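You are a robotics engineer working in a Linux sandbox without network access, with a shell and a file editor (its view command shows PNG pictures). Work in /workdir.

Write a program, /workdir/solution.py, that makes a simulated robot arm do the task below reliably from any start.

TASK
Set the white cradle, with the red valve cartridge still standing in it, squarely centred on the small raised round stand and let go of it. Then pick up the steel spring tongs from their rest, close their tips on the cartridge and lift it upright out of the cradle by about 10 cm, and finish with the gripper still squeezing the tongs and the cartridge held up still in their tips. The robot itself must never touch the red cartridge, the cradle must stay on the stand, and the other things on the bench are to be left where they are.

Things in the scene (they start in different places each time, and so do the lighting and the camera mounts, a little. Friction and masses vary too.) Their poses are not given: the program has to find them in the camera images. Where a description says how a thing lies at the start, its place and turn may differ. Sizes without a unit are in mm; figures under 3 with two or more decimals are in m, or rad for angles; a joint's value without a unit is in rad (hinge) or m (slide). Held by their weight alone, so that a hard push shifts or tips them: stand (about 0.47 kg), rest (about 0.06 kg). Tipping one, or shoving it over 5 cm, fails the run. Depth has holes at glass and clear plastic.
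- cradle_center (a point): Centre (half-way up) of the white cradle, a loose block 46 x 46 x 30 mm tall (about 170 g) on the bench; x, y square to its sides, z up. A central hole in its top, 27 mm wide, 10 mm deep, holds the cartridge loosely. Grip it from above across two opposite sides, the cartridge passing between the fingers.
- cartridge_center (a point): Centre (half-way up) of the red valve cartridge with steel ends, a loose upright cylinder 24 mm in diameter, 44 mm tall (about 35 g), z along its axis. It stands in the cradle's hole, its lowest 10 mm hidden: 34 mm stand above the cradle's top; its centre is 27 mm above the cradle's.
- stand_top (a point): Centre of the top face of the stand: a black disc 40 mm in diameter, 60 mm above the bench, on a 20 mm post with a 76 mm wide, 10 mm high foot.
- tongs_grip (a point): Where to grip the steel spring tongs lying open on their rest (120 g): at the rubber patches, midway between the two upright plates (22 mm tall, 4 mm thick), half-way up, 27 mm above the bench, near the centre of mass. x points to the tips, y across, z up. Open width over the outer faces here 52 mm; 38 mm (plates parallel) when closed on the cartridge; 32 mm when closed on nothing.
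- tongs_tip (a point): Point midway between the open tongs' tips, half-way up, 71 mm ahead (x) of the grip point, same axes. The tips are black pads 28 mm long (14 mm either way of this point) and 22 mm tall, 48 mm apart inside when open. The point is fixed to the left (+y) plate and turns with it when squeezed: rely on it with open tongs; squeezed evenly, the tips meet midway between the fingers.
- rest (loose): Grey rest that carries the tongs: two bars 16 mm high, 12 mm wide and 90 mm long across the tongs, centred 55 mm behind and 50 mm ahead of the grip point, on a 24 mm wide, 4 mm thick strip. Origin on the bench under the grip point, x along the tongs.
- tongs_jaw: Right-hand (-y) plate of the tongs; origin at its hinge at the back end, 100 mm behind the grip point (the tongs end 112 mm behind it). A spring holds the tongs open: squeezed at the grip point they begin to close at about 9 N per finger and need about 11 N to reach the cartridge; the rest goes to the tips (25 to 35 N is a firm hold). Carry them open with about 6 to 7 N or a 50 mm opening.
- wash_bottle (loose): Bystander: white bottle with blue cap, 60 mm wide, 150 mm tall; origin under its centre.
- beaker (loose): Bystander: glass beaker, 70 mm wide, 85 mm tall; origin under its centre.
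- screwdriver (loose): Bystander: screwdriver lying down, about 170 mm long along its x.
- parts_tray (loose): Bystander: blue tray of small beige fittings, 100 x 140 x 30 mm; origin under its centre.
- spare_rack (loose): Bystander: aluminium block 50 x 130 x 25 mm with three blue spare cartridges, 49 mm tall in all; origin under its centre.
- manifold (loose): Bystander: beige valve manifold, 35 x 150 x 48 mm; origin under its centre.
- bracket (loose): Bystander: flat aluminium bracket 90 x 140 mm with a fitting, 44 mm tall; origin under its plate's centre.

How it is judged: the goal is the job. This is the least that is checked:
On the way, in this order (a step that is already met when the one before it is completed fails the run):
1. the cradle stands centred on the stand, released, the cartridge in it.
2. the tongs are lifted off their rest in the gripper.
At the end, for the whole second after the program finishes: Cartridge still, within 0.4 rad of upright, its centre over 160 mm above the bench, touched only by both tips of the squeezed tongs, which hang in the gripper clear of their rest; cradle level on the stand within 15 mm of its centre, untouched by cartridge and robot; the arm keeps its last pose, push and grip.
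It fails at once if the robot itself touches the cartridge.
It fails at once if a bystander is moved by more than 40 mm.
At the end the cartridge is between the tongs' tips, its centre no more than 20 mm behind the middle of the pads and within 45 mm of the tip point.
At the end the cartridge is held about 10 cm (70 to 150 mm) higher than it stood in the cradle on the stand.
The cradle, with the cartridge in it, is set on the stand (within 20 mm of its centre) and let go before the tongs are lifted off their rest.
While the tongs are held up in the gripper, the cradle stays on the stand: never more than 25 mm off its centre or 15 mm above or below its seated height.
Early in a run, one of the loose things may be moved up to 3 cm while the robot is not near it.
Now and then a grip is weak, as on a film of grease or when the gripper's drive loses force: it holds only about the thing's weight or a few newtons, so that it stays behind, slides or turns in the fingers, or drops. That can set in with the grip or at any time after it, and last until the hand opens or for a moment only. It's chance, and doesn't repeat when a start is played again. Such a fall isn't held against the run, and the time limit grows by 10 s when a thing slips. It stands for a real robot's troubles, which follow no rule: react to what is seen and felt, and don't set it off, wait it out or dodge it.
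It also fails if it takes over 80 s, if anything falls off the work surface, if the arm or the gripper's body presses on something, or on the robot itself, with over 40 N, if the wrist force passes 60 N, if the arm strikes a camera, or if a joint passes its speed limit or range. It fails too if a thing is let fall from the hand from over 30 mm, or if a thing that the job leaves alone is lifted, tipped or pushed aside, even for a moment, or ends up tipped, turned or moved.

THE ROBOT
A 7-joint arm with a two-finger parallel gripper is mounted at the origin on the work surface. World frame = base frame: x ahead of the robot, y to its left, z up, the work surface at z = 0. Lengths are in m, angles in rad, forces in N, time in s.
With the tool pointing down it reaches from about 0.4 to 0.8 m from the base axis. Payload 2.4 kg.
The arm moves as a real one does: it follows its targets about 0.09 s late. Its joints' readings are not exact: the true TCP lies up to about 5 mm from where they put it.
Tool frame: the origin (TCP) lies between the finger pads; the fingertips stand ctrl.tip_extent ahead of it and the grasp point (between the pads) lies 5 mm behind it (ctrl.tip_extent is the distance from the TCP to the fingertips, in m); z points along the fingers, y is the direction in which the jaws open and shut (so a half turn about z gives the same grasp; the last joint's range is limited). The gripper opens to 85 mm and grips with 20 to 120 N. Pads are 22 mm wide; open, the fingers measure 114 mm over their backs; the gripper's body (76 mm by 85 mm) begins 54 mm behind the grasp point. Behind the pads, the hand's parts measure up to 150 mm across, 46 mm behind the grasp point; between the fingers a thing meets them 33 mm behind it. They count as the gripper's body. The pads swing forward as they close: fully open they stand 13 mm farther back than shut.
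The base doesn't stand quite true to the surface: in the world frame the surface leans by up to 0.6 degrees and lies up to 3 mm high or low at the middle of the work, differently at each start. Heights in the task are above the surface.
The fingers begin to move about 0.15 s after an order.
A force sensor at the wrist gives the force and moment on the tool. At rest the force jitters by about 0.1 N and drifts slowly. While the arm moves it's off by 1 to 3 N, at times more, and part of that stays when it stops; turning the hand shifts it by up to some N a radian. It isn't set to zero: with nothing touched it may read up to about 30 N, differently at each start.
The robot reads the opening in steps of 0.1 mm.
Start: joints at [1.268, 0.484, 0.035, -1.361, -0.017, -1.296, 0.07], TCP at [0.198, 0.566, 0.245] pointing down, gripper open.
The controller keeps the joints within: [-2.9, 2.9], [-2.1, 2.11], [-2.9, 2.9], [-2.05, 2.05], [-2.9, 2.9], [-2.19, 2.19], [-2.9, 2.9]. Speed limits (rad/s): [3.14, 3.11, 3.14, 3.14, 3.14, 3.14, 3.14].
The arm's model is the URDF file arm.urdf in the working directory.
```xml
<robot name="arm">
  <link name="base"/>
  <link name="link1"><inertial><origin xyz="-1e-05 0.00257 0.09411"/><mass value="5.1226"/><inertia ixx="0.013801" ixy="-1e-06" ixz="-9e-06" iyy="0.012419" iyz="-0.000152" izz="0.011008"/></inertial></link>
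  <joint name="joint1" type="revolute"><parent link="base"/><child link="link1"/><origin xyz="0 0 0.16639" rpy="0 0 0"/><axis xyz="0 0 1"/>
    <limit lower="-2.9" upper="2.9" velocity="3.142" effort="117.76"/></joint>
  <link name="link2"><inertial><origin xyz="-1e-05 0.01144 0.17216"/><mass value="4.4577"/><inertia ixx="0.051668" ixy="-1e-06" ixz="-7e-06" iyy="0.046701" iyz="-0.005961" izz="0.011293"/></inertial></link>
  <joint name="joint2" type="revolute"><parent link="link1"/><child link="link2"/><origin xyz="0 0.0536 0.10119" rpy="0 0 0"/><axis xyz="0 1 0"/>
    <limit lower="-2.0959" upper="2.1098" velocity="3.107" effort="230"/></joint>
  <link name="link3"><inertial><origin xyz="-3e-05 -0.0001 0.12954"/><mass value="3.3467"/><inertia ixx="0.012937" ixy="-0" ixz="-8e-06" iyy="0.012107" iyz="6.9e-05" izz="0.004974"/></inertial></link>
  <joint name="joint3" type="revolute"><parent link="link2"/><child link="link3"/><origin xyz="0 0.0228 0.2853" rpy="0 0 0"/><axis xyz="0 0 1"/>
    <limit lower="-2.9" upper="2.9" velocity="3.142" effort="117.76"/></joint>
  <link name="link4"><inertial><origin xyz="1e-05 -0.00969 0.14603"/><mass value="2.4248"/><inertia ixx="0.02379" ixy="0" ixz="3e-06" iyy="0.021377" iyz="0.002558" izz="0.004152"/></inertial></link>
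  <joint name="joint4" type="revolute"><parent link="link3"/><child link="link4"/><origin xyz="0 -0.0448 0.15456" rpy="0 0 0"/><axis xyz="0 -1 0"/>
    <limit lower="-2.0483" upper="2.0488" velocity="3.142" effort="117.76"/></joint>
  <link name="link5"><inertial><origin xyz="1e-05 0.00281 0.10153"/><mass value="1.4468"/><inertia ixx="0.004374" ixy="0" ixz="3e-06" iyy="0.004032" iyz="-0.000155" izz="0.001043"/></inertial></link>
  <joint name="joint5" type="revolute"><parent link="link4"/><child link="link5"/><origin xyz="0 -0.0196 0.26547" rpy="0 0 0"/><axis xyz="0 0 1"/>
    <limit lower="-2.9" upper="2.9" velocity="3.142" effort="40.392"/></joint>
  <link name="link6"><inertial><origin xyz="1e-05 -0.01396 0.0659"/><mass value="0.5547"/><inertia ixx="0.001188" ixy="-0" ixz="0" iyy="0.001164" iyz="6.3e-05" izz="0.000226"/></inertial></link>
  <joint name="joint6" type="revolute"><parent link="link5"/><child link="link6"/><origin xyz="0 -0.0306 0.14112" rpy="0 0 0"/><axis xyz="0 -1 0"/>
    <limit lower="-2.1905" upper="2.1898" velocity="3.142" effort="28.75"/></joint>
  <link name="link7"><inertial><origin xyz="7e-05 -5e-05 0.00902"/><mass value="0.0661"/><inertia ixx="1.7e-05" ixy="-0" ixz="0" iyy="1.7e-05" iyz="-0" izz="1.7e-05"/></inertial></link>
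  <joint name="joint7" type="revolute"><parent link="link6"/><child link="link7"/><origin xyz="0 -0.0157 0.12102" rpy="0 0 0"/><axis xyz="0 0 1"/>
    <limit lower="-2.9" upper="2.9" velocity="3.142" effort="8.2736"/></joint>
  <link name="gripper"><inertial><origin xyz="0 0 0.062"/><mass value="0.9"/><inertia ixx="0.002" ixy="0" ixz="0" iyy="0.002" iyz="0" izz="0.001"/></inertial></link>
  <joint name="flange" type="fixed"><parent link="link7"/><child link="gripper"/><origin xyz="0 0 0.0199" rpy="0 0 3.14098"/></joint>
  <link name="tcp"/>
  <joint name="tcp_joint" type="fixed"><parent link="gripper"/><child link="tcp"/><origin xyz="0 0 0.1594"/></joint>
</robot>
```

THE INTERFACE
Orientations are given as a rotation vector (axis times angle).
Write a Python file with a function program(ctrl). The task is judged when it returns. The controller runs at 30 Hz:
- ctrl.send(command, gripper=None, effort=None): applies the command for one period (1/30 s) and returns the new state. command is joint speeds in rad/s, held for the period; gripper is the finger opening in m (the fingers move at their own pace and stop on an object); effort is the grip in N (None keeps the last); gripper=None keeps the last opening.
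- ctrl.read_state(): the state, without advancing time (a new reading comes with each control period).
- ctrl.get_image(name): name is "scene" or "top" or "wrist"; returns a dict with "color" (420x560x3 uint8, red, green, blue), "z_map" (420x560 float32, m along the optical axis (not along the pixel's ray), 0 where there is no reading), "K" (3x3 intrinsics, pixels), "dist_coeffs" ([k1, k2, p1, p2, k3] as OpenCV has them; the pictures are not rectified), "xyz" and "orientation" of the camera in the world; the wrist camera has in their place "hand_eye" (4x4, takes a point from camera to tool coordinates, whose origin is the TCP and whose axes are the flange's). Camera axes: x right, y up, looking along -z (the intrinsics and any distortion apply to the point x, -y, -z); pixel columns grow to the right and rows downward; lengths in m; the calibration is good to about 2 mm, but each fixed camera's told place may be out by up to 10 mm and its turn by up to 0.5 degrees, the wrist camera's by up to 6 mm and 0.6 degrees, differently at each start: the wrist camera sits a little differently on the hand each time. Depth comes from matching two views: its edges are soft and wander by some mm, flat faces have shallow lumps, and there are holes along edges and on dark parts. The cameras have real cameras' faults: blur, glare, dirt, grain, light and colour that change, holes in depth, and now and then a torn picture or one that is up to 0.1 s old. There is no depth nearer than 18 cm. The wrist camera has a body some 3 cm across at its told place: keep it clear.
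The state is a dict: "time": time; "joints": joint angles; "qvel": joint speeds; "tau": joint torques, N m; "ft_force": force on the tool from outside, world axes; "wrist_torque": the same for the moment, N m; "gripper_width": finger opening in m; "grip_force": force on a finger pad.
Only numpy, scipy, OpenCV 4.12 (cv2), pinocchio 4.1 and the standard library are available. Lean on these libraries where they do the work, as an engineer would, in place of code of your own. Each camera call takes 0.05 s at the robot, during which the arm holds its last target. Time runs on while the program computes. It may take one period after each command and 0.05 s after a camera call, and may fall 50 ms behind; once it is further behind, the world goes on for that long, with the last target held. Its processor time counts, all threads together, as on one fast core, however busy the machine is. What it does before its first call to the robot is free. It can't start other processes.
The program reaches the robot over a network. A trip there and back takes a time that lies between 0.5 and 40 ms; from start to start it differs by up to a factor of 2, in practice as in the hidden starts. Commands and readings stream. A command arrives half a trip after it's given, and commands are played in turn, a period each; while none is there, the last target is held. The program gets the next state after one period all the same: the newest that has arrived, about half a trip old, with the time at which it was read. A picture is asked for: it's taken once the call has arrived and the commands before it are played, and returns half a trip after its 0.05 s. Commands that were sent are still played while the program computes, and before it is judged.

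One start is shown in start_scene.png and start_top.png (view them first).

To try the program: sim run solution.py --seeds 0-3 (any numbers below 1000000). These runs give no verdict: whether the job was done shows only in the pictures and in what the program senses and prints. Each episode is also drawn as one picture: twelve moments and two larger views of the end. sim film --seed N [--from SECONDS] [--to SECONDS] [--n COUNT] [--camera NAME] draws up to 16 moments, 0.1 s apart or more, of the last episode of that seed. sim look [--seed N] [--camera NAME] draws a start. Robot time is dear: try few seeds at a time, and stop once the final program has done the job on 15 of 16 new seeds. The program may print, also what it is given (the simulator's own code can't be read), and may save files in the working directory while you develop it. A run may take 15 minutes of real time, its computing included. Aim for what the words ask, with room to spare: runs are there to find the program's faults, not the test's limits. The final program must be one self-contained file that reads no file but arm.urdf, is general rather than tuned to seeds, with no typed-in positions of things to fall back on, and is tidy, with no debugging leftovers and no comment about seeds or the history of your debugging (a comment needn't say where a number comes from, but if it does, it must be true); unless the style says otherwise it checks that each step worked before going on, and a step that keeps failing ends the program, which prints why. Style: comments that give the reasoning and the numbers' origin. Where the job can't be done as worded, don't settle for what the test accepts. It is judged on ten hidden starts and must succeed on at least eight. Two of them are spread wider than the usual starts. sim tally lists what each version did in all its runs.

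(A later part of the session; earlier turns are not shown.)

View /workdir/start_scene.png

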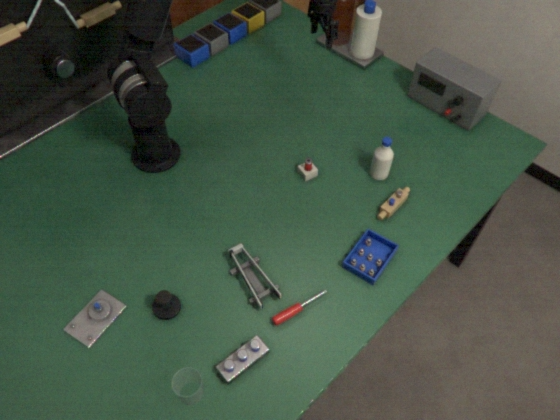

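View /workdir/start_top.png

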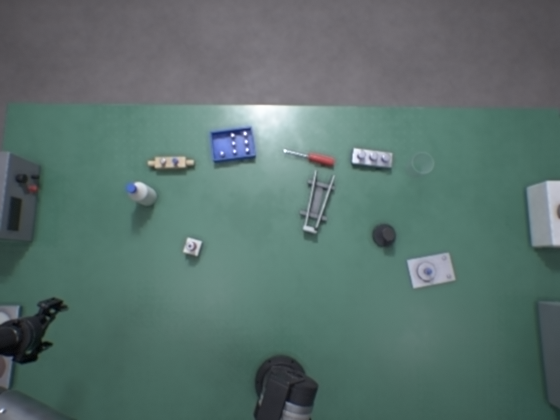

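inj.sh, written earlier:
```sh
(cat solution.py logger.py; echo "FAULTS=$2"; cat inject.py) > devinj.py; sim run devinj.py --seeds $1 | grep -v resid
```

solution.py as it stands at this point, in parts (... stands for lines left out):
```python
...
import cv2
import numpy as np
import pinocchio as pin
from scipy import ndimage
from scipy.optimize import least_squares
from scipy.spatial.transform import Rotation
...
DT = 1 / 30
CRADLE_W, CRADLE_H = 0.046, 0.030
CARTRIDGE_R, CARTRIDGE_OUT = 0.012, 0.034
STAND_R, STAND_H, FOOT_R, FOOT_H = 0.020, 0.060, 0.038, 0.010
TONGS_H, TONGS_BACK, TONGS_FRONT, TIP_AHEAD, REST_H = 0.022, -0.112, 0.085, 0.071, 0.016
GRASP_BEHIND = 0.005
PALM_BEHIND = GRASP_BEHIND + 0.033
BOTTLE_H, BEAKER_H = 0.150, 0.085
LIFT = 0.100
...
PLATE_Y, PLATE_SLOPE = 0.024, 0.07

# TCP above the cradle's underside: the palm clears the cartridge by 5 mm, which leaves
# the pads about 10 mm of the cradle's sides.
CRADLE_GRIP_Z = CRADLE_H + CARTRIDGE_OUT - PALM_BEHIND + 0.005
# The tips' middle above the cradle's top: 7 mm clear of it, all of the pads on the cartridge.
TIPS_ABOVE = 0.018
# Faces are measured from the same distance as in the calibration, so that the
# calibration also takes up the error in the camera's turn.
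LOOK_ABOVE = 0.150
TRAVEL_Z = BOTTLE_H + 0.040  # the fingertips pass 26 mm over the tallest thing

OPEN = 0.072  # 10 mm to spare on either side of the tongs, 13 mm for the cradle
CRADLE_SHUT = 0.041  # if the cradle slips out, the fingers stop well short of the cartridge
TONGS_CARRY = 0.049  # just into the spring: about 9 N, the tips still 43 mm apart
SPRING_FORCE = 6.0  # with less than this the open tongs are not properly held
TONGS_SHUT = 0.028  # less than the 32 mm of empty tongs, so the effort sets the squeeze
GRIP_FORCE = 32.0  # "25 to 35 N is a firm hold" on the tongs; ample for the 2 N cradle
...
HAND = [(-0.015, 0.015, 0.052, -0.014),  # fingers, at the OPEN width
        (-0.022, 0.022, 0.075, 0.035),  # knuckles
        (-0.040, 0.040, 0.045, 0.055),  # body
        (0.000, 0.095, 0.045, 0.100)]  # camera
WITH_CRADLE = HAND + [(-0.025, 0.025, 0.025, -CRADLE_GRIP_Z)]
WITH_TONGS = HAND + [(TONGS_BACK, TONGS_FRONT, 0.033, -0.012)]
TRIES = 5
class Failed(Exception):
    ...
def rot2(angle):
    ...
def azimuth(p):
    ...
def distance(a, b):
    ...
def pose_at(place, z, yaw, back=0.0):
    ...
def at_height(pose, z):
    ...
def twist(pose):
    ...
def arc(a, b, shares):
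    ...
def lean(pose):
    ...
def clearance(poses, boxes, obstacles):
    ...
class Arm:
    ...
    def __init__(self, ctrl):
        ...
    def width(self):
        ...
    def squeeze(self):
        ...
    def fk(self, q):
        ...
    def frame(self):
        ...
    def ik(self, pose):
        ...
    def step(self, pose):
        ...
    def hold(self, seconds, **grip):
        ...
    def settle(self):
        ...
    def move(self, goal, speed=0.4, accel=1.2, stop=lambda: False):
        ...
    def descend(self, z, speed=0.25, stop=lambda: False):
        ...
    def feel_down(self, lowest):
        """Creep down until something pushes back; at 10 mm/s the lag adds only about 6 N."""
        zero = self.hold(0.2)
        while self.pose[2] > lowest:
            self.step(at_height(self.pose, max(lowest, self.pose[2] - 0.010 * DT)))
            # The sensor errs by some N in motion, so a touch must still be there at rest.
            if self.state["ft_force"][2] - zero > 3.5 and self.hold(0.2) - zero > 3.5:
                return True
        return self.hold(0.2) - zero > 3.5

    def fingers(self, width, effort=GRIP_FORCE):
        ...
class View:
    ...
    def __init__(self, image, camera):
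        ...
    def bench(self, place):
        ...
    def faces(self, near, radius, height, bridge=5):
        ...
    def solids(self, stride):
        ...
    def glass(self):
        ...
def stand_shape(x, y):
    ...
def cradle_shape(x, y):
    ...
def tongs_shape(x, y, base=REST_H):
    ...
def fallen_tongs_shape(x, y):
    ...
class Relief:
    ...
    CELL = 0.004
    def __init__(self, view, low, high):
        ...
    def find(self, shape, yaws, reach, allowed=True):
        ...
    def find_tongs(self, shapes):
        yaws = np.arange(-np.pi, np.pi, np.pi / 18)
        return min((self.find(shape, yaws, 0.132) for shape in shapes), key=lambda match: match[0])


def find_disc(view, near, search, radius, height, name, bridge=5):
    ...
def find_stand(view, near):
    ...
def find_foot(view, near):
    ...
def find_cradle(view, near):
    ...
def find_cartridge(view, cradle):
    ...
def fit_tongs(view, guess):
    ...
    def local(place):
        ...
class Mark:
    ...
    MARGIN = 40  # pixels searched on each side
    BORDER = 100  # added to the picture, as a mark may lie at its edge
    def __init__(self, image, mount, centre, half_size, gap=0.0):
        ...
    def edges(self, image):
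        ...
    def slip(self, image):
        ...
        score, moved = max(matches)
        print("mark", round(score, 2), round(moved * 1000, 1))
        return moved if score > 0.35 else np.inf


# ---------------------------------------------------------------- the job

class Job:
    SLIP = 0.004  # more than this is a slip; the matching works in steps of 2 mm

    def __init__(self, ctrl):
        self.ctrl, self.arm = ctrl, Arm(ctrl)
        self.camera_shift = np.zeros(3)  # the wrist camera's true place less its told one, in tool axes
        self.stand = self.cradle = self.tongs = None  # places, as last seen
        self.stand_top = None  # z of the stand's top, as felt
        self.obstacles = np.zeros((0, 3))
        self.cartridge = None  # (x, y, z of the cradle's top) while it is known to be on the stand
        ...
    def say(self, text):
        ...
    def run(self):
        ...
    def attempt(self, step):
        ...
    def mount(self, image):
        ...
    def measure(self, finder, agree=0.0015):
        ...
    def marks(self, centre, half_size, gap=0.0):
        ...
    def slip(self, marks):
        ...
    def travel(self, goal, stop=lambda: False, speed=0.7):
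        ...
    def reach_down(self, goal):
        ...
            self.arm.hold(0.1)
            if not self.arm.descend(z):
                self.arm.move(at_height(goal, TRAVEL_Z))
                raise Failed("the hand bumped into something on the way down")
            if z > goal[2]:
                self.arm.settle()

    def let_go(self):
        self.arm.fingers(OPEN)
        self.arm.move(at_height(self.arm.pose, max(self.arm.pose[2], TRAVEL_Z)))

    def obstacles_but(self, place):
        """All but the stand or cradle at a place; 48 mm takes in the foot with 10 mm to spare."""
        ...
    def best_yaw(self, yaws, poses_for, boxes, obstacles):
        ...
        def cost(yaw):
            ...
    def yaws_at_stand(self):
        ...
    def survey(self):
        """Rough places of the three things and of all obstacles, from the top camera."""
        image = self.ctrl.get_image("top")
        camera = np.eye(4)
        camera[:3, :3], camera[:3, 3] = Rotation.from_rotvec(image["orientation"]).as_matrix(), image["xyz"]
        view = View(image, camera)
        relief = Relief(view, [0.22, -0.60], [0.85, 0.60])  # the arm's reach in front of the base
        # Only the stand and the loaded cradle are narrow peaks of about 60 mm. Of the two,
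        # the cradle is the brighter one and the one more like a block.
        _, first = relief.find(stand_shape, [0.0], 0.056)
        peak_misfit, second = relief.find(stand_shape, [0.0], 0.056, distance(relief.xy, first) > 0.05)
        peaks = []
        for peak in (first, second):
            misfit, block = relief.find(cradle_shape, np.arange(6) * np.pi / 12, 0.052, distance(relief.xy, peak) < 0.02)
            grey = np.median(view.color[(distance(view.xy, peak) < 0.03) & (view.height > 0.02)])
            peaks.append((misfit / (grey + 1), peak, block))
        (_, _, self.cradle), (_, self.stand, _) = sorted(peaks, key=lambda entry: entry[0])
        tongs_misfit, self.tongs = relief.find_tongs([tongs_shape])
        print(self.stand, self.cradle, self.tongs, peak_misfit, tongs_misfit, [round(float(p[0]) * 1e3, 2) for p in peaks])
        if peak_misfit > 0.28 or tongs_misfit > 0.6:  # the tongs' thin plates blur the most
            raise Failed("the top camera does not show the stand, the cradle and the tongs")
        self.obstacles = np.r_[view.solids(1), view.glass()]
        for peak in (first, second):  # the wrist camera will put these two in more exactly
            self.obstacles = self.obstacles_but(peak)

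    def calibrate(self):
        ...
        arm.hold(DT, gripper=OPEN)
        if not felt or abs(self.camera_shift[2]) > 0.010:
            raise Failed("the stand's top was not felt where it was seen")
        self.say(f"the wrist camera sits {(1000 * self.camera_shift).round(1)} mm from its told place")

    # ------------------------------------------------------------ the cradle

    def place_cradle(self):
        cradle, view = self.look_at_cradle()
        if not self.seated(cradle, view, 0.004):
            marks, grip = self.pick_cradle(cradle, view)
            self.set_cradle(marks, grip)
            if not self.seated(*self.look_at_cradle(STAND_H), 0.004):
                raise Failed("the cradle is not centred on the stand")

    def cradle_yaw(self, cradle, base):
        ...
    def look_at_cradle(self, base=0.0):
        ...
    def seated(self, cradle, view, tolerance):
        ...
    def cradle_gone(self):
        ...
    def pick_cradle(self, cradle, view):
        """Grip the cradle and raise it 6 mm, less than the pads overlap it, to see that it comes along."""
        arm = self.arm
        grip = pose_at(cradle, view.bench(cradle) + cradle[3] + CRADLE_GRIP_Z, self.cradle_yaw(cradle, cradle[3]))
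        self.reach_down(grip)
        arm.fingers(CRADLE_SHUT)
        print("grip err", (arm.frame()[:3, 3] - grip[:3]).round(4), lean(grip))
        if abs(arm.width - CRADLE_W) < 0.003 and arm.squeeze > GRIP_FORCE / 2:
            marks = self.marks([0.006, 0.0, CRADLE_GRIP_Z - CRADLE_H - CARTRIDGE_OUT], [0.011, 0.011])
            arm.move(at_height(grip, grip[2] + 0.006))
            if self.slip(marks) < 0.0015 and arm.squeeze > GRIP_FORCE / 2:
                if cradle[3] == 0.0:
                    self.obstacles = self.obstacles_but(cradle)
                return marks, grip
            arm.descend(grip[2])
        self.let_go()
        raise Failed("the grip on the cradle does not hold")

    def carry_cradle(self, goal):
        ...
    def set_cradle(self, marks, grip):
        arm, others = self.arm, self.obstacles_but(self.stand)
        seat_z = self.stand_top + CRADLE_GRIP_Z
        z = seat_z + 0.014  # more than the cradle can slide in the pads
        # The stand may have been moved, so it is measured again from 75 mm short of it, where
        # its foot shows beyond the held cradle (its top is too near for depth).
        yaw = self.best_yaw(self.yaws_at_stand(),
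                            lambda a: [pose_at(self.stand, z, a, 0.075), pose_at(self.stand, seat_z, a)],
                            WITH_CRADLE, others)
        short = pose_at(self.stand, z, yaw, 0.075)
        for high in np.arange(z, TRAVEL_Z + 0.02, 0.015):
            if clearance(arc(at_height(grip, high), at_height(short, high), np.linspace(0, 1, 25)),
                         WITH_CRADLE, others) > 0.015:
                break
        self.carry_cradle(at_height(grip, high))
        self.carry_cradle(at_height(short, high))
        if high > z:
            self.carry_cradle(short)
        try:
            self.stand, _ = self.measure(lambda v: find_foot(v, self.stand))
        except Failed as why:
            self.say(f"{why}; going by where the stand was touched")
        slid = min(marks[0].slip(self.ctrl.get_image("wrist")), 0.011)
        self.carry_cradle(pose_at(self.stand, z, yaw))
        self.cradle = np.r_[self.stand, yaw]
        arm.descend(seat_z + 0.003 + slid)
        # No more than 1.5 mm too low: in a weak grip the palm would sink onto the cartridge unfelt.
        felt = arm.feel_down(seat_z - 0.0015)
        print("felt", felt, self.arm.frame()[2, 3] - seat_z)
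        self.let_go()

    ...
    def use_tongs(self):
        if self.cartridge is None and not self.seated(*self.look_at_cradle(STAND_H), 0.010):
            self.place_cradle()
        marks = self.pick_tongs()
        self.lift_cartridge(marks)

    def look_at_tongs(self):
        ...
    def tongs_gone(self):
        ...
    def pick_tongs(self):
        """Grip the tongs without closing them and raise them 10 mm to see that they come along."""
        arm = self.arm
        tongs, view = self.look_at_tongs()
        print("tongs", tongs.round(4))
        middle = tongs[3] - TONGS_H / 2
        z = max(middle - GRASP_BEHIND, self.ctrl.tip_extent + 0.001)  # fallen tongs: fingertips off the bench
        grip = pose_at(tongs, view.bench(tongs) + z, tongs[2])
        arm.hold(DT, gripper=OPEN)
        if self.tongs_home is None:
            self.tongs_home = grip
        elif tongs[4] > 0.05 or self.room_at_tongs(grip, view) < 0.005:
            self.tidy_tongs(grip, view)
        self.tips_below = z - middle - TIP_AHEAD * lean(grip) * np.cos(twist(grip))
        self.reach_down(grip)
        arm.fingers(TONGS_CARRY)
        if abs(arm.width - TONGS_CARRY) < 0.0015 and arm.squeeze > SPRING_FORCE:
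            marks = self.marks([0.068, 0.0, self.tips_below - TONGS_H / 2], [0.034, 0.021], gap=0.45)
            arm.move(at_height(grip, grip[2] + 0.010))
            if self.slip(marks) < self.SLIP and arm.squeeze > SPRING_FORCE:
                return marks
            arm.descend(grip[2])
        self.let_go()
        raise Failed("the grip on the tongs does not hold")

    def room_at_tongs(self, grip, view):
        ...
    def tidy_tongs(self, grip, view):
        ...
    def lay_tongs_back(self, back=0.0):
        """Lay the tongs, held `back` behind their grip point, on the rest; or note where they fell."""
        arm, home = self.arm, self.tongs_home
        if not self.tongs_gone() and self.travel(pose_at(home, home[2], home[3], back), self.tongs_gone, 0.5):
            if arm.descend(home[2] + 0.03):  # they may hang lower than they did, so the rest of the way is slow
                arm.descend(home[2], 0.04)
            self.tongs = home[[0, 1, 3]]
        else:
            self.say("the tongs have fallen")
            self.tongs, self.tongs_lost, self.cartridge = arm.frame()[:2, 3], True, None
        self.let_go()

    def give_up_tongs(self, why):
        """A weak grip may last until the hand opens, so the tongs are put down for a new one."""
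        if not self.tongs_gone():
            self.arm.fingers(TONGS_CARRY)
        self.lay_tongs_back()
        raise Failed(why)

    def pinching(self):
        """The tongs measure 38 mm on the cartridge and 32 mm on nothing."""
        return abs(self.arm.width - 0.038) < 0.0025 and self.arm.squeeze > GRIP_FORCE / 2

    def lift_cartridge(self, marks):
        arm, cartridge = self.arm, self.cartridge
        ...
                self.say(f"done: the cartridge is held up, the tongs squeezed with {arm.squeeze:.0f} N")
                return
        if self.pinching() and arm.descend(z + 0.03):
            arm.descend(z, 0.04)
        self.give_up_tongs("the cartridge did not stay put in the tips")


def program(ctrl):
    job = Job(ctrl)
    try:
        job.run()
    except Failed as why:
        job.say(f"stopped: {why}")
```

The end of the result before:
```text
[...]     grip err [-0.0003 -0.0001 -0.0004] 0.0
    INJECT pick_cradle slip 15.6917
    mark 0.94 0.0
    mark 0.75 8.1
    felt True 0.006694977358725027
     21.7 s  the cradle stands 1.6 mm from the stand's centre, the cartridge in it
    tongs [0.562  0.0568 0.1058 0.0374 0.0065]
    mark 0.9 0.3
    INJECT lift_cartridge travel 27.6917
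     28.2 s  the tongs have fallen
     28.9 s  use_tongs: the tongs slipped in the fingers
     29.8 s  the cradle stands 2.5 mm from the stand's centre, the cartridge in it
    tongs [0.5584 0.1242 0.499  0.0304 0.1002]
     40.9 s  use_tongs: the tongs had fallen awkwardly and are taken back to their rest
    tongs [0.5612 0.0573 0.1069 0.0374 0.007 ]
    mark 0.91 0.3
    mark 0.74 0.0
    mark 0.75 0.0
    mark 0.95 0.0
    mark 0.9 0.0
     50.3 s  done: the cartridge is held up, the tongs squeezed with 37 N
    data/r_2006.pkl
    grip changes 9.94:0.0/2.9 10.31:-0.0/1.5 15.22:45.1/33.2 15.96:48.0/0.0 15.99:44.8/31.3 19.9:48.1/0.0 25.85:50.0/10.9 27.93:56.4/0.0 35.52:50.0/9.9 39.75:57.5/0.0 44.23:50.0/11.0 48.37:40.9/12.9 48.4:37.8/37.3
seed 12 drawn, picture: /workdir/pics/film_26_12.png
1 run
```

```bash
cd /workdir; python - <<'E'
import re
s=open('solution.py').read()
def rep(a,b):
    global s
    assert s.count(a)==1,(s.count(a),a)
    s=s.replace(a,b)
a=s.index("    def pinching");b=s.index("def program")
s=s[:a]+'''    def cartridge_in_tips(self):
        """The tongs measure 38 mm on the cartridge and 32 mm on nothing."""
        return abs(self.arm.width - 0.038) < 0.0025

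    def pinching(self):
        return self.cartridge_in_tips() and self.arm.squeeze > GRIP_FORCE / 2

    def pinch_cartridge(self, marks):
        """Lower the open tips around the cartridge and squeeze; returns the pose."""
        arm, cartridge = self.arm, self.cartridge
        z = cartridge[2] + TIPS_ABOVE + self.tips_below
        yaw = self.best_yaw(self.yaws_at_stand(), lambda a: [pose_at(cartridge, z, a, TIP_AHEAD)],
                            WITH_TONGS, self.obstacles_but(self.stand))
        pinch = pose_at(cartridge, z, yaw, TIP_AHEAD)
        if not self.travel(pinch, self.tongs_gone, 0.6) or self.slip(marks) > SLIP or arm.squeeze < SPRING_FORCE:
            self.give_up_tongs("the tongs slipped in the fingers")
        self.cartridge = None  # whatever goes wrong from here on may disturb it
        if not arm.descend(z, stop=self.tongs_gone) or self.slip(marks) > SLIP:
            self.give_up_tongs("the tips did not get down around the cartridge")
        arm.fingers(TONGS_SHUT)
        if not self.pinching():
            self.give_up_tongs("the tips do not hold the cartridge")
        return pinch

    def lift_cartridge(self, pinch):
        arm, z = self.arm, pinch[2]

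        def mark_cartridge(droop):
            """Its top face with the tips on either side."""
            return self.marks([TIP_AHEAD, 0.0, self.tips_below + TIPS_ABOVE - CARTRIDGE_OUT + droop], [0.019, 0.015])

        # The first 7 mm leave the cartridge in its 10 mm hole, where it can still be let go.
        marks, droop = mark_cartridge(0.0), 0.0
        arm.move(at_height(pinch, z + 0.007))
        if self.slip(marks) < SLIP and self.pinching():
            for _ in range(TRIES):
                arrived = arm.move(at_height(pinch, z + LIFT + droop), 0.2, stop=lambda: not self.pinching())
                slid = self.slip(marks)
                # A droop of up to 20 mm at the tips is under 0.3 rad: if it stops, the height is made up.
                if not self.pinching() or droop + slid >= 0.020:
                    break
                if slid >= SLIP:
                    droop += slid
                    marks = mark_cartridge(droop)
                elif arrived:
                    self.say(f"done: the cartridge is held up in the tongs, squeezed with {arm.squeeze:.0f} N")
                    return
        if self.cartridge_in_tips():
            self.set_down(z)
        self.give_up_tongs("the cartridge did not stay put in the tips")


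'''+s[b:]
rep('''        marks = self.pick_tongs()
        self.lift_cartridge(marks)
''','''        marks = self.pick_tongs()
        pinch = self.pinch_cartridge(marks)
        self.lift_cartridge(pinch)
''')
rep('''            if arm.descend(home[2] + 0.03):  # they may hang lower than they did, so the rest of the way is slow
                arm.descend(home[2], 0.04)
''','''            self.set_down(home[2])
''')
rep('''    def let_go(self):''','''    def set_down(self, z):
        """Lower a load that has slipped; it may hang lower than it did, so the last 30 mm are slow."""
        if self.arm.pose[2] < z + 0.03 or self.arm.descend(z + 0.03):
            self.arm.descend(z, 0.04)

    def let_go(self):''')
rep('''class Job:
    SLIP = 0.004  # more than this is a slip; the matching works in steps of 2 mm

''','''class Job:
    """The steps of the task. Each raises Failed with the hand empty and raised, so it can be tried again."""

''')
s=s.replace("self.SLIP","SLIP")
rep("TRIES = 5","SLIP = 0.004  # a held thing that moved this far has slipped: two of the 2 mm steps it is measured in\nTRIES = 5")
rep("np.pi / 18)","np.pi / 36)  # 5 degree steps put the ends within 5 mm")
rep("if peak_misfit > 0.28 or","if peak_misfit > 0.35 or")
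rep('''        felt = arm.feel_down(seat_z - 0.0015)
''','''        # Felt or not, the cradle is then on the stand; the look that follows checks how.
        arm.feel_down(seat_z - 0.0015)
''')
s=re.sub(r'\n +print\((?!f"\{self.arm.state).*','',s)
rep("at 10 mm/s the lag adds only about 6 N.","at 10 mm/s the push stays under about 15 N.")
rep("# Faces are measured from the same distance as in the calibration, so that the\n# calibration","# Faces are measured from about the same distance as in the calibration, so that the\n# calibration")
rep('''            marks = self.marks([0.006, 0.0,''','''            # The mark is the front part of the cartridge's top; further back the palm would show in it.
            marks = self.marks([0.006, 0.0,''')
rep('''            if self.slip(marks) < 0.0015 and''','''            # Any creep counts here: a new grip costs seconds, a fall throws the cartridge out.
            if self.slip(marks) < 0.0015 and''')
rep('''            marks = self.marks([0.068, 0.0,''','''            # The mark is the two tips' upper edges.
            marks = self.marks([0.068, 0.0,''')
rep('''        self.carry_cradle(at_height(grip, high))
''','''        self.carry_cradle(at_height(grip, high))
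''')
rep('''        for high in np.arange(z,''','''        # Carry it no higher than the things on the way require.
        for high in np.arange(z,''')
rep('''        slid = min(marks[0].slip(self.ctrl.get_image("wrist")), 0.011)
''','''        slid = min(marks[0].slip(self.ctrl.get_image("wrist")), 0.011)  # it touches down that much sooner
''')
rep('''    def place_cradle(self):
''','''    def place_cradle(self):
        """Put the cradle on the stand; more than 4 mm off centre, it is picked up and set again."""
''')
open('solution.py','w').write(s)
E
grep -n "print" solution.py; awk 'length>120' solution.py; sed -n '/^class Job/,$p' solution.py; sh inj.sh 10 "[('lift_cartridge move',22,.0385,1)]"
```

```text
476:        print(f"{self.arm.state['time']:5.1f} s  {text}")
            misfit, block = relief.find(cradle_shape, np.arange(6) * np.pi / 12, 0.052, distance(relief.xy, peak) < 0.02)
                    lambda v: Relief(v, last - 0.24, last + 0.24).find_tongs([tongs_shape, fallen_tongs_shape])[1], 0.02)
class Job:
    """The steps of the task. Each raises Failed with the hand empty and raised, so it can be tried again."""

    def __init__(self, ctrl):
        self.ctrl, self.arm = ctrl, Arm(ctrl)
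        self.camera_shift = np.zeros(3)  # the wrist camera's true place less its told one, in tool axes
        self.stand = self.cradle = self.tongs = None  # places, as last seen
        self.stand_top = None  # z of the stand's top, as felt
        self.obstacles = np.zeros((0, 3))
        self.cartridge = None  # (x, y, z of the cradle's top) while it is known to be on the stand
        self.tongs_home = None  # the pose at which the tongs were taken from their rest
        self.tips_below = 0.0  # the middle of the held tongs' tips below the TCP
        self.cradle_lost = self.tongs_lost = False  # it may lie far from where it was last seen

    def say(self, text):
        print(f"{self.arm.state['time']:5.1f} s  {text}")

    def run(self):
        self.attempt(self.survey)
        self.attempt(self.calibrate)
        self.attempt(self.place_cradle)
        self.attempt(self.use_tongs)

    def attempt(self, step):
        for _ in range(TRIES):
            try:
                return step()
            except Failed as failure:
                why = failure
                self.say(f"{step.__name__}: {why}")
        raise Failed(f"{step.__name__} failed {TRIES} times; the last time: {why}")

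    # ------------------------------------------------------------ looking and moving

    def mount(self, image):
        mount = np.array(image["hand_eye"])
        mount[:3, 3] += self.camera_shift
        return mount

    def measure(self, finder, agree=0.0015):
        """Apply a finder to wrist pictures until two agree, since a picture may be torn or old."""
        self.arm.settle()
        found, why = [], Failed("the pictures disagree")
        for _ in range(5):
            image = self.ctrl.get_image("wrist")
            try:
                view = View(image, self.arm.frame() @ self.mount(image))
                new = finder(view)
            except Failed as failure:
                why = failure
                continue
            if any(distance(old, new) < agree for old in found):
                self.obstacles = np.r_[self.obstacles, view.solids(4)]  # things may have been moved
                return new, view
            found.append(new)
        raise why

    def marks(self, centre, half_size, gap=0.0):
        """Marks of the held thing from two pictures, in case one is torn."""
        images = [self.ctrl.get_image("wrist") for _ in range(2)]
        return [Mark(image, self.mount(image), np.array(centre), half_size, gap) for image in images]

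    def slip(self, marks):
        """How far the held thing has moved in the hand; a slip must show in every picture."""
        self.arm.hold(0.2)
        least = np.inf
        for mark in marks:
            least = min(least, mark.slip(self.ctrl.get_image("wrist")))
            if least < SLIP:
                break
        return least

    def travel(self, goal, stop=lambda: False, speed=0.7):
        """Go up and then over everything to above the goal."""
        arm = self.arm
        if arm.pose[2] < TRAVEL_Z - 0.001 and not arm.move(at_height(arm.pose, TRAVEL_Z), stop=stop):
            return False
        return arm.move(at_height(goal, max(goal[2], TRAVEL_Z)), speed, stop=stop)

    def reach_down(self, goal):
        """Bring the empty hand down to a pose, with a stop just above it to take out the sag."""
        self.arm.move(at_height(goal, self.arm.pose[2]))
        for z in (goal[2] + 0.012, goal[2]):
            self.arm.hold(0.1)
            if not self.arm.descend(z):
                self.arm.move(at_height(goal, TRAVEL_Z))
                raise Failed("the hand bumped into something on the way down")
            if z > goal[2]:
                self.arm.settle()

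    def set_down(self, z):
        """Lower a load that has slipped; it may hang lower than it did, so the last 30 mm are slow."""
        if self.arm.pose[2] < z + 0.03 or self.arm.descend(z + 0.03):
            self.arm.descend(z, 0.04)

    def let_go(self):
        self.arm.fingers(OPEN)
        self.arm.move(at_height(self.arm.pose, max(self.arm.pose[2], TRAVEL_Z)))

    def obstacles_but(self, place):
        """All but the stand or cradle at a place; 48 mm takes in the foot with 10 mm to spare."""
        return self.obstacles[distance(self.obstacles, place) > 0.048]

    def best_yaw(self, yaws, poses_for, boxes, obstacles):
        """The yaw with the most room, up to 35 mm, that needs no lean; then the least turn."""
        def cost(yaw):
            poses = poses_for(yaw)
            beyond = any(np.hypot(*p[:2]) > 0.78 or abs(twist(p)) > 2.6 for p in poses)
            # A lean is worst across the jaws, where it puts one pad higher than the other.
            leaning = max(lean(p) * (1 + abs(np.sin(twist(p)))) for p in poses)
            turn = abs(twist(poses[0]) - twist(self.arm.pose))
            return beyond + 0.2 * leaning - min(clearance(poses, boxes, obstacles), 0.035) + 0.003 * turn
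        return min(yaws, key=cost)

    def yaws_at_stand(self):
        return azimuth(self.stand) + np.linspace(-2.4, 2.4, 25)

    # ------------------------------------------------------------ getting ready

    def survey(self):
        """Rough places of the three things and of all obstacles, from the top camera."""
        image = self.ctrl.get_image("top")
        camera = np.eye(4)
        camera[:3, :3], camera[:3, 3] = Rotation.from_rotvec(image["orientation"]).as_matrix(), image["xyz"]
        view = View(image, camera)
        relief = Relief(view, [0.22, -0.60], [0.85, 0.60])  # the arm's reach in front of the base
        # Only the stand and the loaded cradle are narrow peaks of about 60 mm. Of the two,
        # the cradle is the brighter one and the one more like a block.
        _, first = relief.find(stand_shape, [0.0], 0.056)
        peak_misfit, second = relief.find(stand_shape, [0.0], 0.056, distance(relief.xy, first) > 0.05)
        peaks = []
        for peak in (first, second):
            misfit, block = relief.find(cradle_shape, np.arange(6) * np.pi / 12, 0.052, distance(relief.xy, peak) < 0.02)
            grey = np.median(view.color[(distance(view.xy, peak) < 0.03) & (view.height > 0.02)])
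            peaks.append((misfit / (grey + 1), peak, block))
        (_, _, self.cradle), (_, self.stand, _) = sorted(peaks, key=lambda entry: entry[0])
        tongs_misfit, self.tongs = relief.find_tongs([tongs_shape])
        if peak_misfit > 0.35 or tongs_misfit > 0.6:  # the tongs' thin plates blur the most
            raise Failed("the top camera does not show the stand, the cradle and the tongs")
        self.obstacles = np.r_[view.solids(1), view.glass()]
        for peak in (first, second):  # the wrist camera will put these two in more exactly
            self.obstacles = self.obstacles_but(peak)

    def calibrate(self):
        """Find the wrist camera's true place on the hand, with the stand as the target."""
        arm = self.arm
        self.camera_shift[:] = 0.0
        # An error in the camera's place turns with the hand and the stand doesn't, so two yaws
        # tell them apart. A third view shows whether the stand was moved in between.
        design, seen = np.zeros((0, 4)), np.zeros(0)
        for turn in (1.1, 0.0, -1.1, 0.0, 1.1, 0.0):
            self.travel(pose_at(self.stand, STAND_H + LOOK_ABOVE, azimuth(self.stand) + turn))
            self.stand, view = self.measure(lambda v: find_stand(v, self.stand))
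            design = np.r_[design[-4:], np.c_[np.eye(2), -arm.frame()[:2, :2]]]
            seen = np.r_[seen[-4:], self.stand]
            solution = np.linalg.lstsq(design, seen, rcond=None)[0]
            if len(seen) == 6 and abs(design @ solution - seen).max() < 0.0008:
                break
        else:
            raise Failed("the views of the stand disagree")
        self.stand, self.camera_shift[:2] = solution[:2], solution[2:]

        # Height: touch the stand's top with the shut fingertips, 12 mm being twice the told error.
        touch_z = view.bench(self.stand) + STAND_H + self.ctrl.tip_extent
        yaw = self.best_yaw(self.yaws_at_stand(), lambda a: [pose_at(self.stand, touch_z, a)],
                            HAND, self.obstacles_but(self.stand))
        arm.hold(DT, gripper=0.0, effort=20.0)
        arm.move(pose_at(self.stand, arm.pose[2], yaw))
        clear = arm.descend(touch_z + 0.012)
        arm.fingers(0.0, 20.0)
        felt = clear and arm.feel_down(touch_z - 0.012)
        self.camera_shift[2] = touch_z - arm.frame()[2, 3]
        self.stand_top = arm.frame()[2, 3] - self.ctrl.tip_extent
        arm.move(at_height(arm.pose, TRAVEL_Z))
        arm.hold(DT, gripper=OPEN)
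        if not felt or abs(self.camera_shift[2]) > 0.010:
            raise Failed("the stand's top was not felt where it was seen")
        self.say(f"the wrist camera sits {(1000 * self.camera_shift).round(1)} mm from its told place")

    # ------------------------------------------------------------ the cradle

    def place_cradle(self):
        """Put the cradle on the stand; more than 4 mm off centre, it is picked up and set again."""
        cradle, view = self.look_at_cradle()
        if not self.seated(cradle, view, 0.004):
            marks, grip = self.pick_cradle(cradle, view)
            self.set_cradle(marks, grip)
            if not self.seated(*self.look_at_cradle(STAND_H), 0.004):
                raise Failed("the cradle is not centred on the stand")

    def cradle_yaw(self, cradle, base):
        return self.best_yaw(cradle[2] + np.arange(4) * np.pi / 2, lambda a: [pose_at(cradle, base + CRADLE_GRIP_Z, a)],
                             HAND, self.obstacles_but(cradle))

    def look_at_cradle(self, base=0.0):
        """Measure the cradle from above; if it isn't where it was expected, again from above it."""
        for _ in range(3):
            expected = self.cradle
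            # 20 mm back, the fingers' shadow in the depth picture stays off it.
            self.travel(pose_at(expected, base + CRADLE_H + LOOK_ABOVE + 0.1 * self.cradle_lost,
                                self.cradle_yaw(expected, base), 0.02))
            self.cradle, view = self.measure(lambda v: find_cradle(v, expected))
            good = distance(self.cradle, expected) < 0.025 and self.cradle[3] == base and not self.cradle_lost
            base, self.cradle_lost = self.cradle[3], False
            if good:
                break
        return self.cradle, view

    def seated(self, cradle, view, tolerance):
        """Whether the cradle is centred on the stand; if so, the cartridge's place is noted."""
        cartridge = find_cartridge(view, cradle)
        off = distance(cradle, self.stand)
        if cradle[3] != STAND_H or off > tolerance:
            return False
        self.cartridge = np.r_[cartridge, view.bench(cradle) + STAND_H + CRADLE_H]
        self.say(f"the cradle stands {1000 * off:.1f} mm from the stand's centre, the cartridge in it")
        return True

    def cradle_gone(self):
        return self.arm.width < CRADLE_SHUT + 0.002

    def pick_cradle(self, cradle, view):
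        """Grip the cradle and raise it 6 mm, less than the pads overlap it, to see that it comes along."""
        arm = self.arm
        grip = pose_at(cradle, view.bench(cradle) + cradle[3] + CRADLE_GRIP_Z, self.cradle_yaw(cradle, cradle[3]))
        self.reach_down(grip)
        arm.fingers(CRADLE_SHUT)
        if abs(arm.width - CRADLE_W) < 0.003 and arm.squeeze > GRIP_FORCE / 2:
            # The mark is the front part of the cartridge's top; further back the palm would show in it.
            marks = self.marks([0.006, 0.0, CRADLE_GRIP_Z - CRADLE_H - CARTRIDGE_OUT], [0.011, 0.011])
            arm.move(at_height(grip, grip[2] + 0.006))
            # Any creep counts here: a new grip costs seconds, a fall throws the cartridge out.
            if self.slip(marks) < 0.0015 and arm.squeeze > GRIP_FORCE / 2:
                if cradle[3] == 0.0:
                    self.obstacles = self.obstacles_but(cradle)
                return marks, grip
            arm.descend(grip[2])
        self.let_go()
        raise Failed("the grip on the cradle does not hold")

    def carry_cradle(self, goal):
        if not self.arm.move(goal, 0.55, 1.8, self.cradle_gone):
            self.cradle, self.cradle_lost = np.r_[self.arm.frame()[:2, 3], self.arm.pose[3]], True
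            self.let_go()
            raise Failed("the cradle slipped out of the fingers")

    def set_cradle(self, marks, grip):
        arm, others = self.arm, self.obstacles_but(self.stand)
        seat_z = self.stand_top + CRADLE_GRIP_Z
        z = seat_z + 0.014  # more than the cradle can slide in the pads
        # The stand may have been moved, so it is measured again from 75 mm short of it, where
        # its foot shows beyond the held cradle (its top is too near for depth).
        yaw = self.best_yaw(self.yaws_at_stand(),
                            lambda a: [pose_at(self.stand, z, a, 0.075), pose_at(self.stand, seat_z, a)],
                            WITH_CRADLE, others)
        short = pose_at(self.stand, z, yaw, 0.075)
        # Carry it no higher than the things on the way require.
        for high in np.arange(z, TRAVEL_Z + 0.02, 0.015):
            if clearance(arc(at_height(grip, high), at_height(short, high), np.linspace(0, 1, 25)),
                         WITH_CRADLE, others) > 0.015:
                break
        self.carry_cradle(at_height(grip, high))
        self.carry_cradle(at_height(short, high))
        if high > z:
            self.carry_cradle(short)
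        try:
            self.stand, _ = self.measure(lambda v: find_foot(v, self.stand))
        except Failed as why:
            self.say(f"{why}; going by where the stand was touched")
        slid = min(marks[0].slip(self.ctrl.get_image("wrist")), 0.011)  # it touches down that much sooner
        self.carry_cradle(pose_at(self.stand, z, yaw))
        self.cradle = np.r_[self.stand, yaw]
        arm.descend(seat_z + 0.003 + slid)
        # No more than 1.5 mm too low: in a weak grip the palm would sink onto the cartridge unfelt.
        # Felt or not, the cradle is then on the stand; the look that follows checks how.
        arm.feel_down(seat_z - 0.0015)
        self.let_go()

    # ------------------------------------------------------------ the tongs

    def use_tongs(self):
        if self.cartridge is None and not self.seated(*self.look_at_cradle(STAND_H), 0.010):
            self.place_cradle()
        marks = self.pick_tongs()
        pinch = self.pinch_cartridge(marks)
        self.lift_cartridge(pinch)

    def look_at_tongs(self):
        """Measure the tongs; if they aren't where they were expected, search from higher up."""
        self.arm.hold(DT, gripper=0.085)
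        while True:
            searched, last = self.tongs_lost, self.tongs[:2]
            if searched:
                self.travel(pose_at(last, 0.35, azimuth(last)))
                self.tongs, _ = self.measure(
                    lambda v: Relief(v, last - 0.24, last + 0.24).find_tongs([tongs_shape, fallen_tongs_shape])[1], 0.02)
            # 15 mm back, the hinge end shows between the open fingers.
            self.travel(pose_at(self.tongs, REST_H + TONGS_H + LOOK_ABOVE, self.tongs[2], 0.015))
            try:
                self.tongs, view = self.measure(lambda v: fit_tongs(v, self.tongs))
                self.tongs_lost = False
                return self.tongs, view
            except Failed:
                self.tongs_lost = True
                if searched:
                    raise

    def tongs_gone(self):
        """The spring presses with 9 N on the fingers as long as the tongs are between them."""
        return self.arm.squeeze < 0.5 and self.arm.width < TONGS_CARRY + 0.001

    def pick_tongs(self):
        """Grip the tongs without closing them and raise them 10 mm to see that they come along."""
        arm = self.arm
        tongs, view = self.look_at_tongs()
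        middle = tongs[3] - TONGS_H / 2
        z = max(middle - GRASP_BEHIND, self.ctrl.tip_extent + 0.001)  # fallen tongs: fingertips off the bench
        grip = pose_at(tongs, view.bench(tongs) + z, tongs[2])
        arm.hold(DT, gripper=OPEN)
        if self.tongs_home is None:
            self.tongs_home = grip
        elif tongs[4] > 0.05 or self.room_at_tongs(grip, view) < 0.005:
            self.tidy_tongs(grip, view)
        self.tips_below = z - middle - TIP_AHEAD * lean(grip) * np.cos(twist(grip))
        self.reach_down(grip)
        arm.fingers(TONGS_CARRY)
        if abs(arm.width - TONGS_CARRY) < 0.0015 and arm.squeeze > SPRING_FORCE:
            # The mark is the two tips' upper edges.
            marks = self.marks([0.068, 0.0, self.tips_below - TONGS_H / 2], [0.034, 0.021], gap=0.45)
            arm.move(at_height(grip, grip[2] + 0.010))
            if self.slip(marks) < SLIP and arm.squeeze > SPRING_FORCE:
                return marks
            arm.descend(grip[2])
        self.let_go()
        raise Failed("the grip on the tongs does not hold")

    def room_at_tongs(self, grip, view):
        solids = view.solids(3)
        return clearance([grip], HAND, solids[solids[:, 2] > self.tongs[3] + 0.01])

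    def tidy_tongs(self, grip, view):
        """Take tongs that fell tilted or close to something back to their rest, gripped where there is room."""
        for back in (0.0, 0.02, 0.04, 0.06):
            pose = pose_at(grip, grip[2], grip[3], back)
            if self.room_at_tongs(pose, view) > 0.005:
                self.reach_down(pose)
                self.arm.fingers(TONGS_CARRY - 2 * PLATE_SLOPE * back)
                self.lay_tongs_back(back)
                raise Failed("the tongs had fallen awkwardly and are taken back to their rest")
        raise Failed("there is no room to grip the tongs")

    def lay_tongs_back(self, back=0.0):
        """Lay the tongs, held `back` behind their grip point, on the rest; or note where they fell."""
        arm, home = self.arm, self.tongs_home
        if not self.tongs_gone() and self.travel(pose_at(home, home[2], home[3], back), self.tongs_gone, 0.5):
            self.set_down(home[2])
            self.tongs = home[[0, 1, 3]]
        else:
            self.say("the tongs have fallen")
            self.tongs, self.tongs_lost, self.cartridge = arm.frame()[:2, 3], True, None
        self.let_go()

    def give_up_tongs(self, why):
        """A weak grip may last until the hand opens, so the tongs are put down for a new one."""
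        if not self.tongs_gone():
            self.arm.fingers(TONGS_CARRY)
        self.lay_tongs_back()
        raise Failed(why)

    def cartridge_in_tips(self):
        """The tongs measure 38 mm on the cartridge and 32 mm on nothing."""
        return abs(self.arm.width - 0.038) < 0.0025

    def pinching(self):
        return self.cartridge_in_tips() and self.arm.squeeze > GRIP_FORCE / 2

    def pinch_cartridge(self, marks):
        """Lower the open tips around the cartridge and squeeze; returns the pose."""
        arm, cartridge = self.arm, self.cartridge
        z = cartridge[2] + TIPS_ABOVE + self.tips_below
        yaw = self.best_yaw(self.yaws_at_stand(), lambda a: [pose_at(cartridge, z, a, TIP_AHEAD)],
                            WITH_TONGS, self.obstacles_but(self.stand))
        pinch = pose_at(cartridge, z, yaw, TIP_AHEAD)
        if not self.travel(pinch, self.tongs_gone, 0.6) or self.slip(marks) > SLIP or arm.squeeze < SPRING_FORCE:
            self.give_up_tongs("the tongs slipped in the fingers")
        self.cartridge = None  # whatever goes wrong from here on may disturb it
        if not arm.descend(z, stop=self.tongs_gone) or self.slip(marks) > SLIP:
            self.give_up_tongs("the tips did not get down around the cartridge")
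        arm.fingers(TONGS_SHUT)
        if not self.pinching():
            self.give_up_tongs("the tips do not hold the cartridge")
        return pinch

    def lift_cartridge(self, pinch):
        arm, z = self.arm, pinch[2]

        def mark_cartridge(droop):
            """Its top face with the tips on either side."""
            return self.marks([TIP_AHEAD, 0.0, self.tips_below + TIPS_ABOVE - CARTRIDGE_OUT + droop], [0.019, 0.015])

        # The first 7 mm leave the cartridge in its 10 mm hole, where it can still be let go.
        marks, droop = mark_cartridge(0.0), 0.0
        arm.move(at_height(pinch, z + 0.007))
        if self.slip(marks) < SLIP and self.pinching():
            for _ in range(TRIES):
                arrived = arm.move(at_height(pinch, z + LIFT + droop), 0.2, stop=lambda: not self.pinching())
                slid = self.slip(marks)
                # A droop of up to 20 mm at the tips is under 0.3 rad: if it stops, the height is made up.
                if not self.pinching() or droop + slid >= 0.020:
                    break
                if slid >= SLIP:
                    droop += slid
                    marks = mark_cartridge(droop)
                elif arrived:
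                    self.say(f"done: the cartridge is held up in the tongs, squeezed with {arm.squeeze:.0f} N")
                    return
        if self.cartridge_in_tips():
            self.set_down(z)
        self.give_up_tongs("the cartridge did not stay put in the tips")


def program(ctrl):
    job = Job(ctrl)
    try:
        job.run()
    except Failed as why:
        job.say(f"stopped: {why}")
seed 10: ran (46.98 s, 0.61 s of it while the program computed)
  peaks (forces smoothed over 0.04 s; joint_speed as a share of its limit): {'wrist_N': 22.6, 'joint_speed': 0.64}
  printed:
     11.5 s  the wrist camera sits [ 4.1  3.4 -3.5] mm from its told place
     18.1 s  place_cradle: the grip on the cradle does not hold
     23.8 s  place_cradle: the grip on the cradle does not hold
     33.3 s  the cradle stands 0.5 mm from the stand's centre, the cartridge in it
    INJECT lift_cartridge move 44.6833
     45.5 s  done: the cartridge is held up in the tongs, squeezed with 33 N
    data/r_98670.pkl
    grip changes 10.53:0.0/2.5 10.56:0.0/6.7 10.89:0.0/0.1 15.73:45.1/32.8 16.0:45.7/12.5 16.03:45.8/8.6 16.88:45.8/8.1 16.91:49.3/0.0 21.41:45.1/32.7 21.68:45.8/10.2 21.72:45.8/6.5 21.88:44.8/39.5 22.45:44.8/42.0 22.58:48.4/0.0 27.09:45.1/32.8 31.51:48.6/0.0 38.35:50.0/10.0 43.34:40.9/13.0 43.38:37.8/35.7 44.88:38.5/14.6 44.92:37.8/33.1
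seed 10 drawn, picture: /workdir/pics/film_27_10.png
1 run
```

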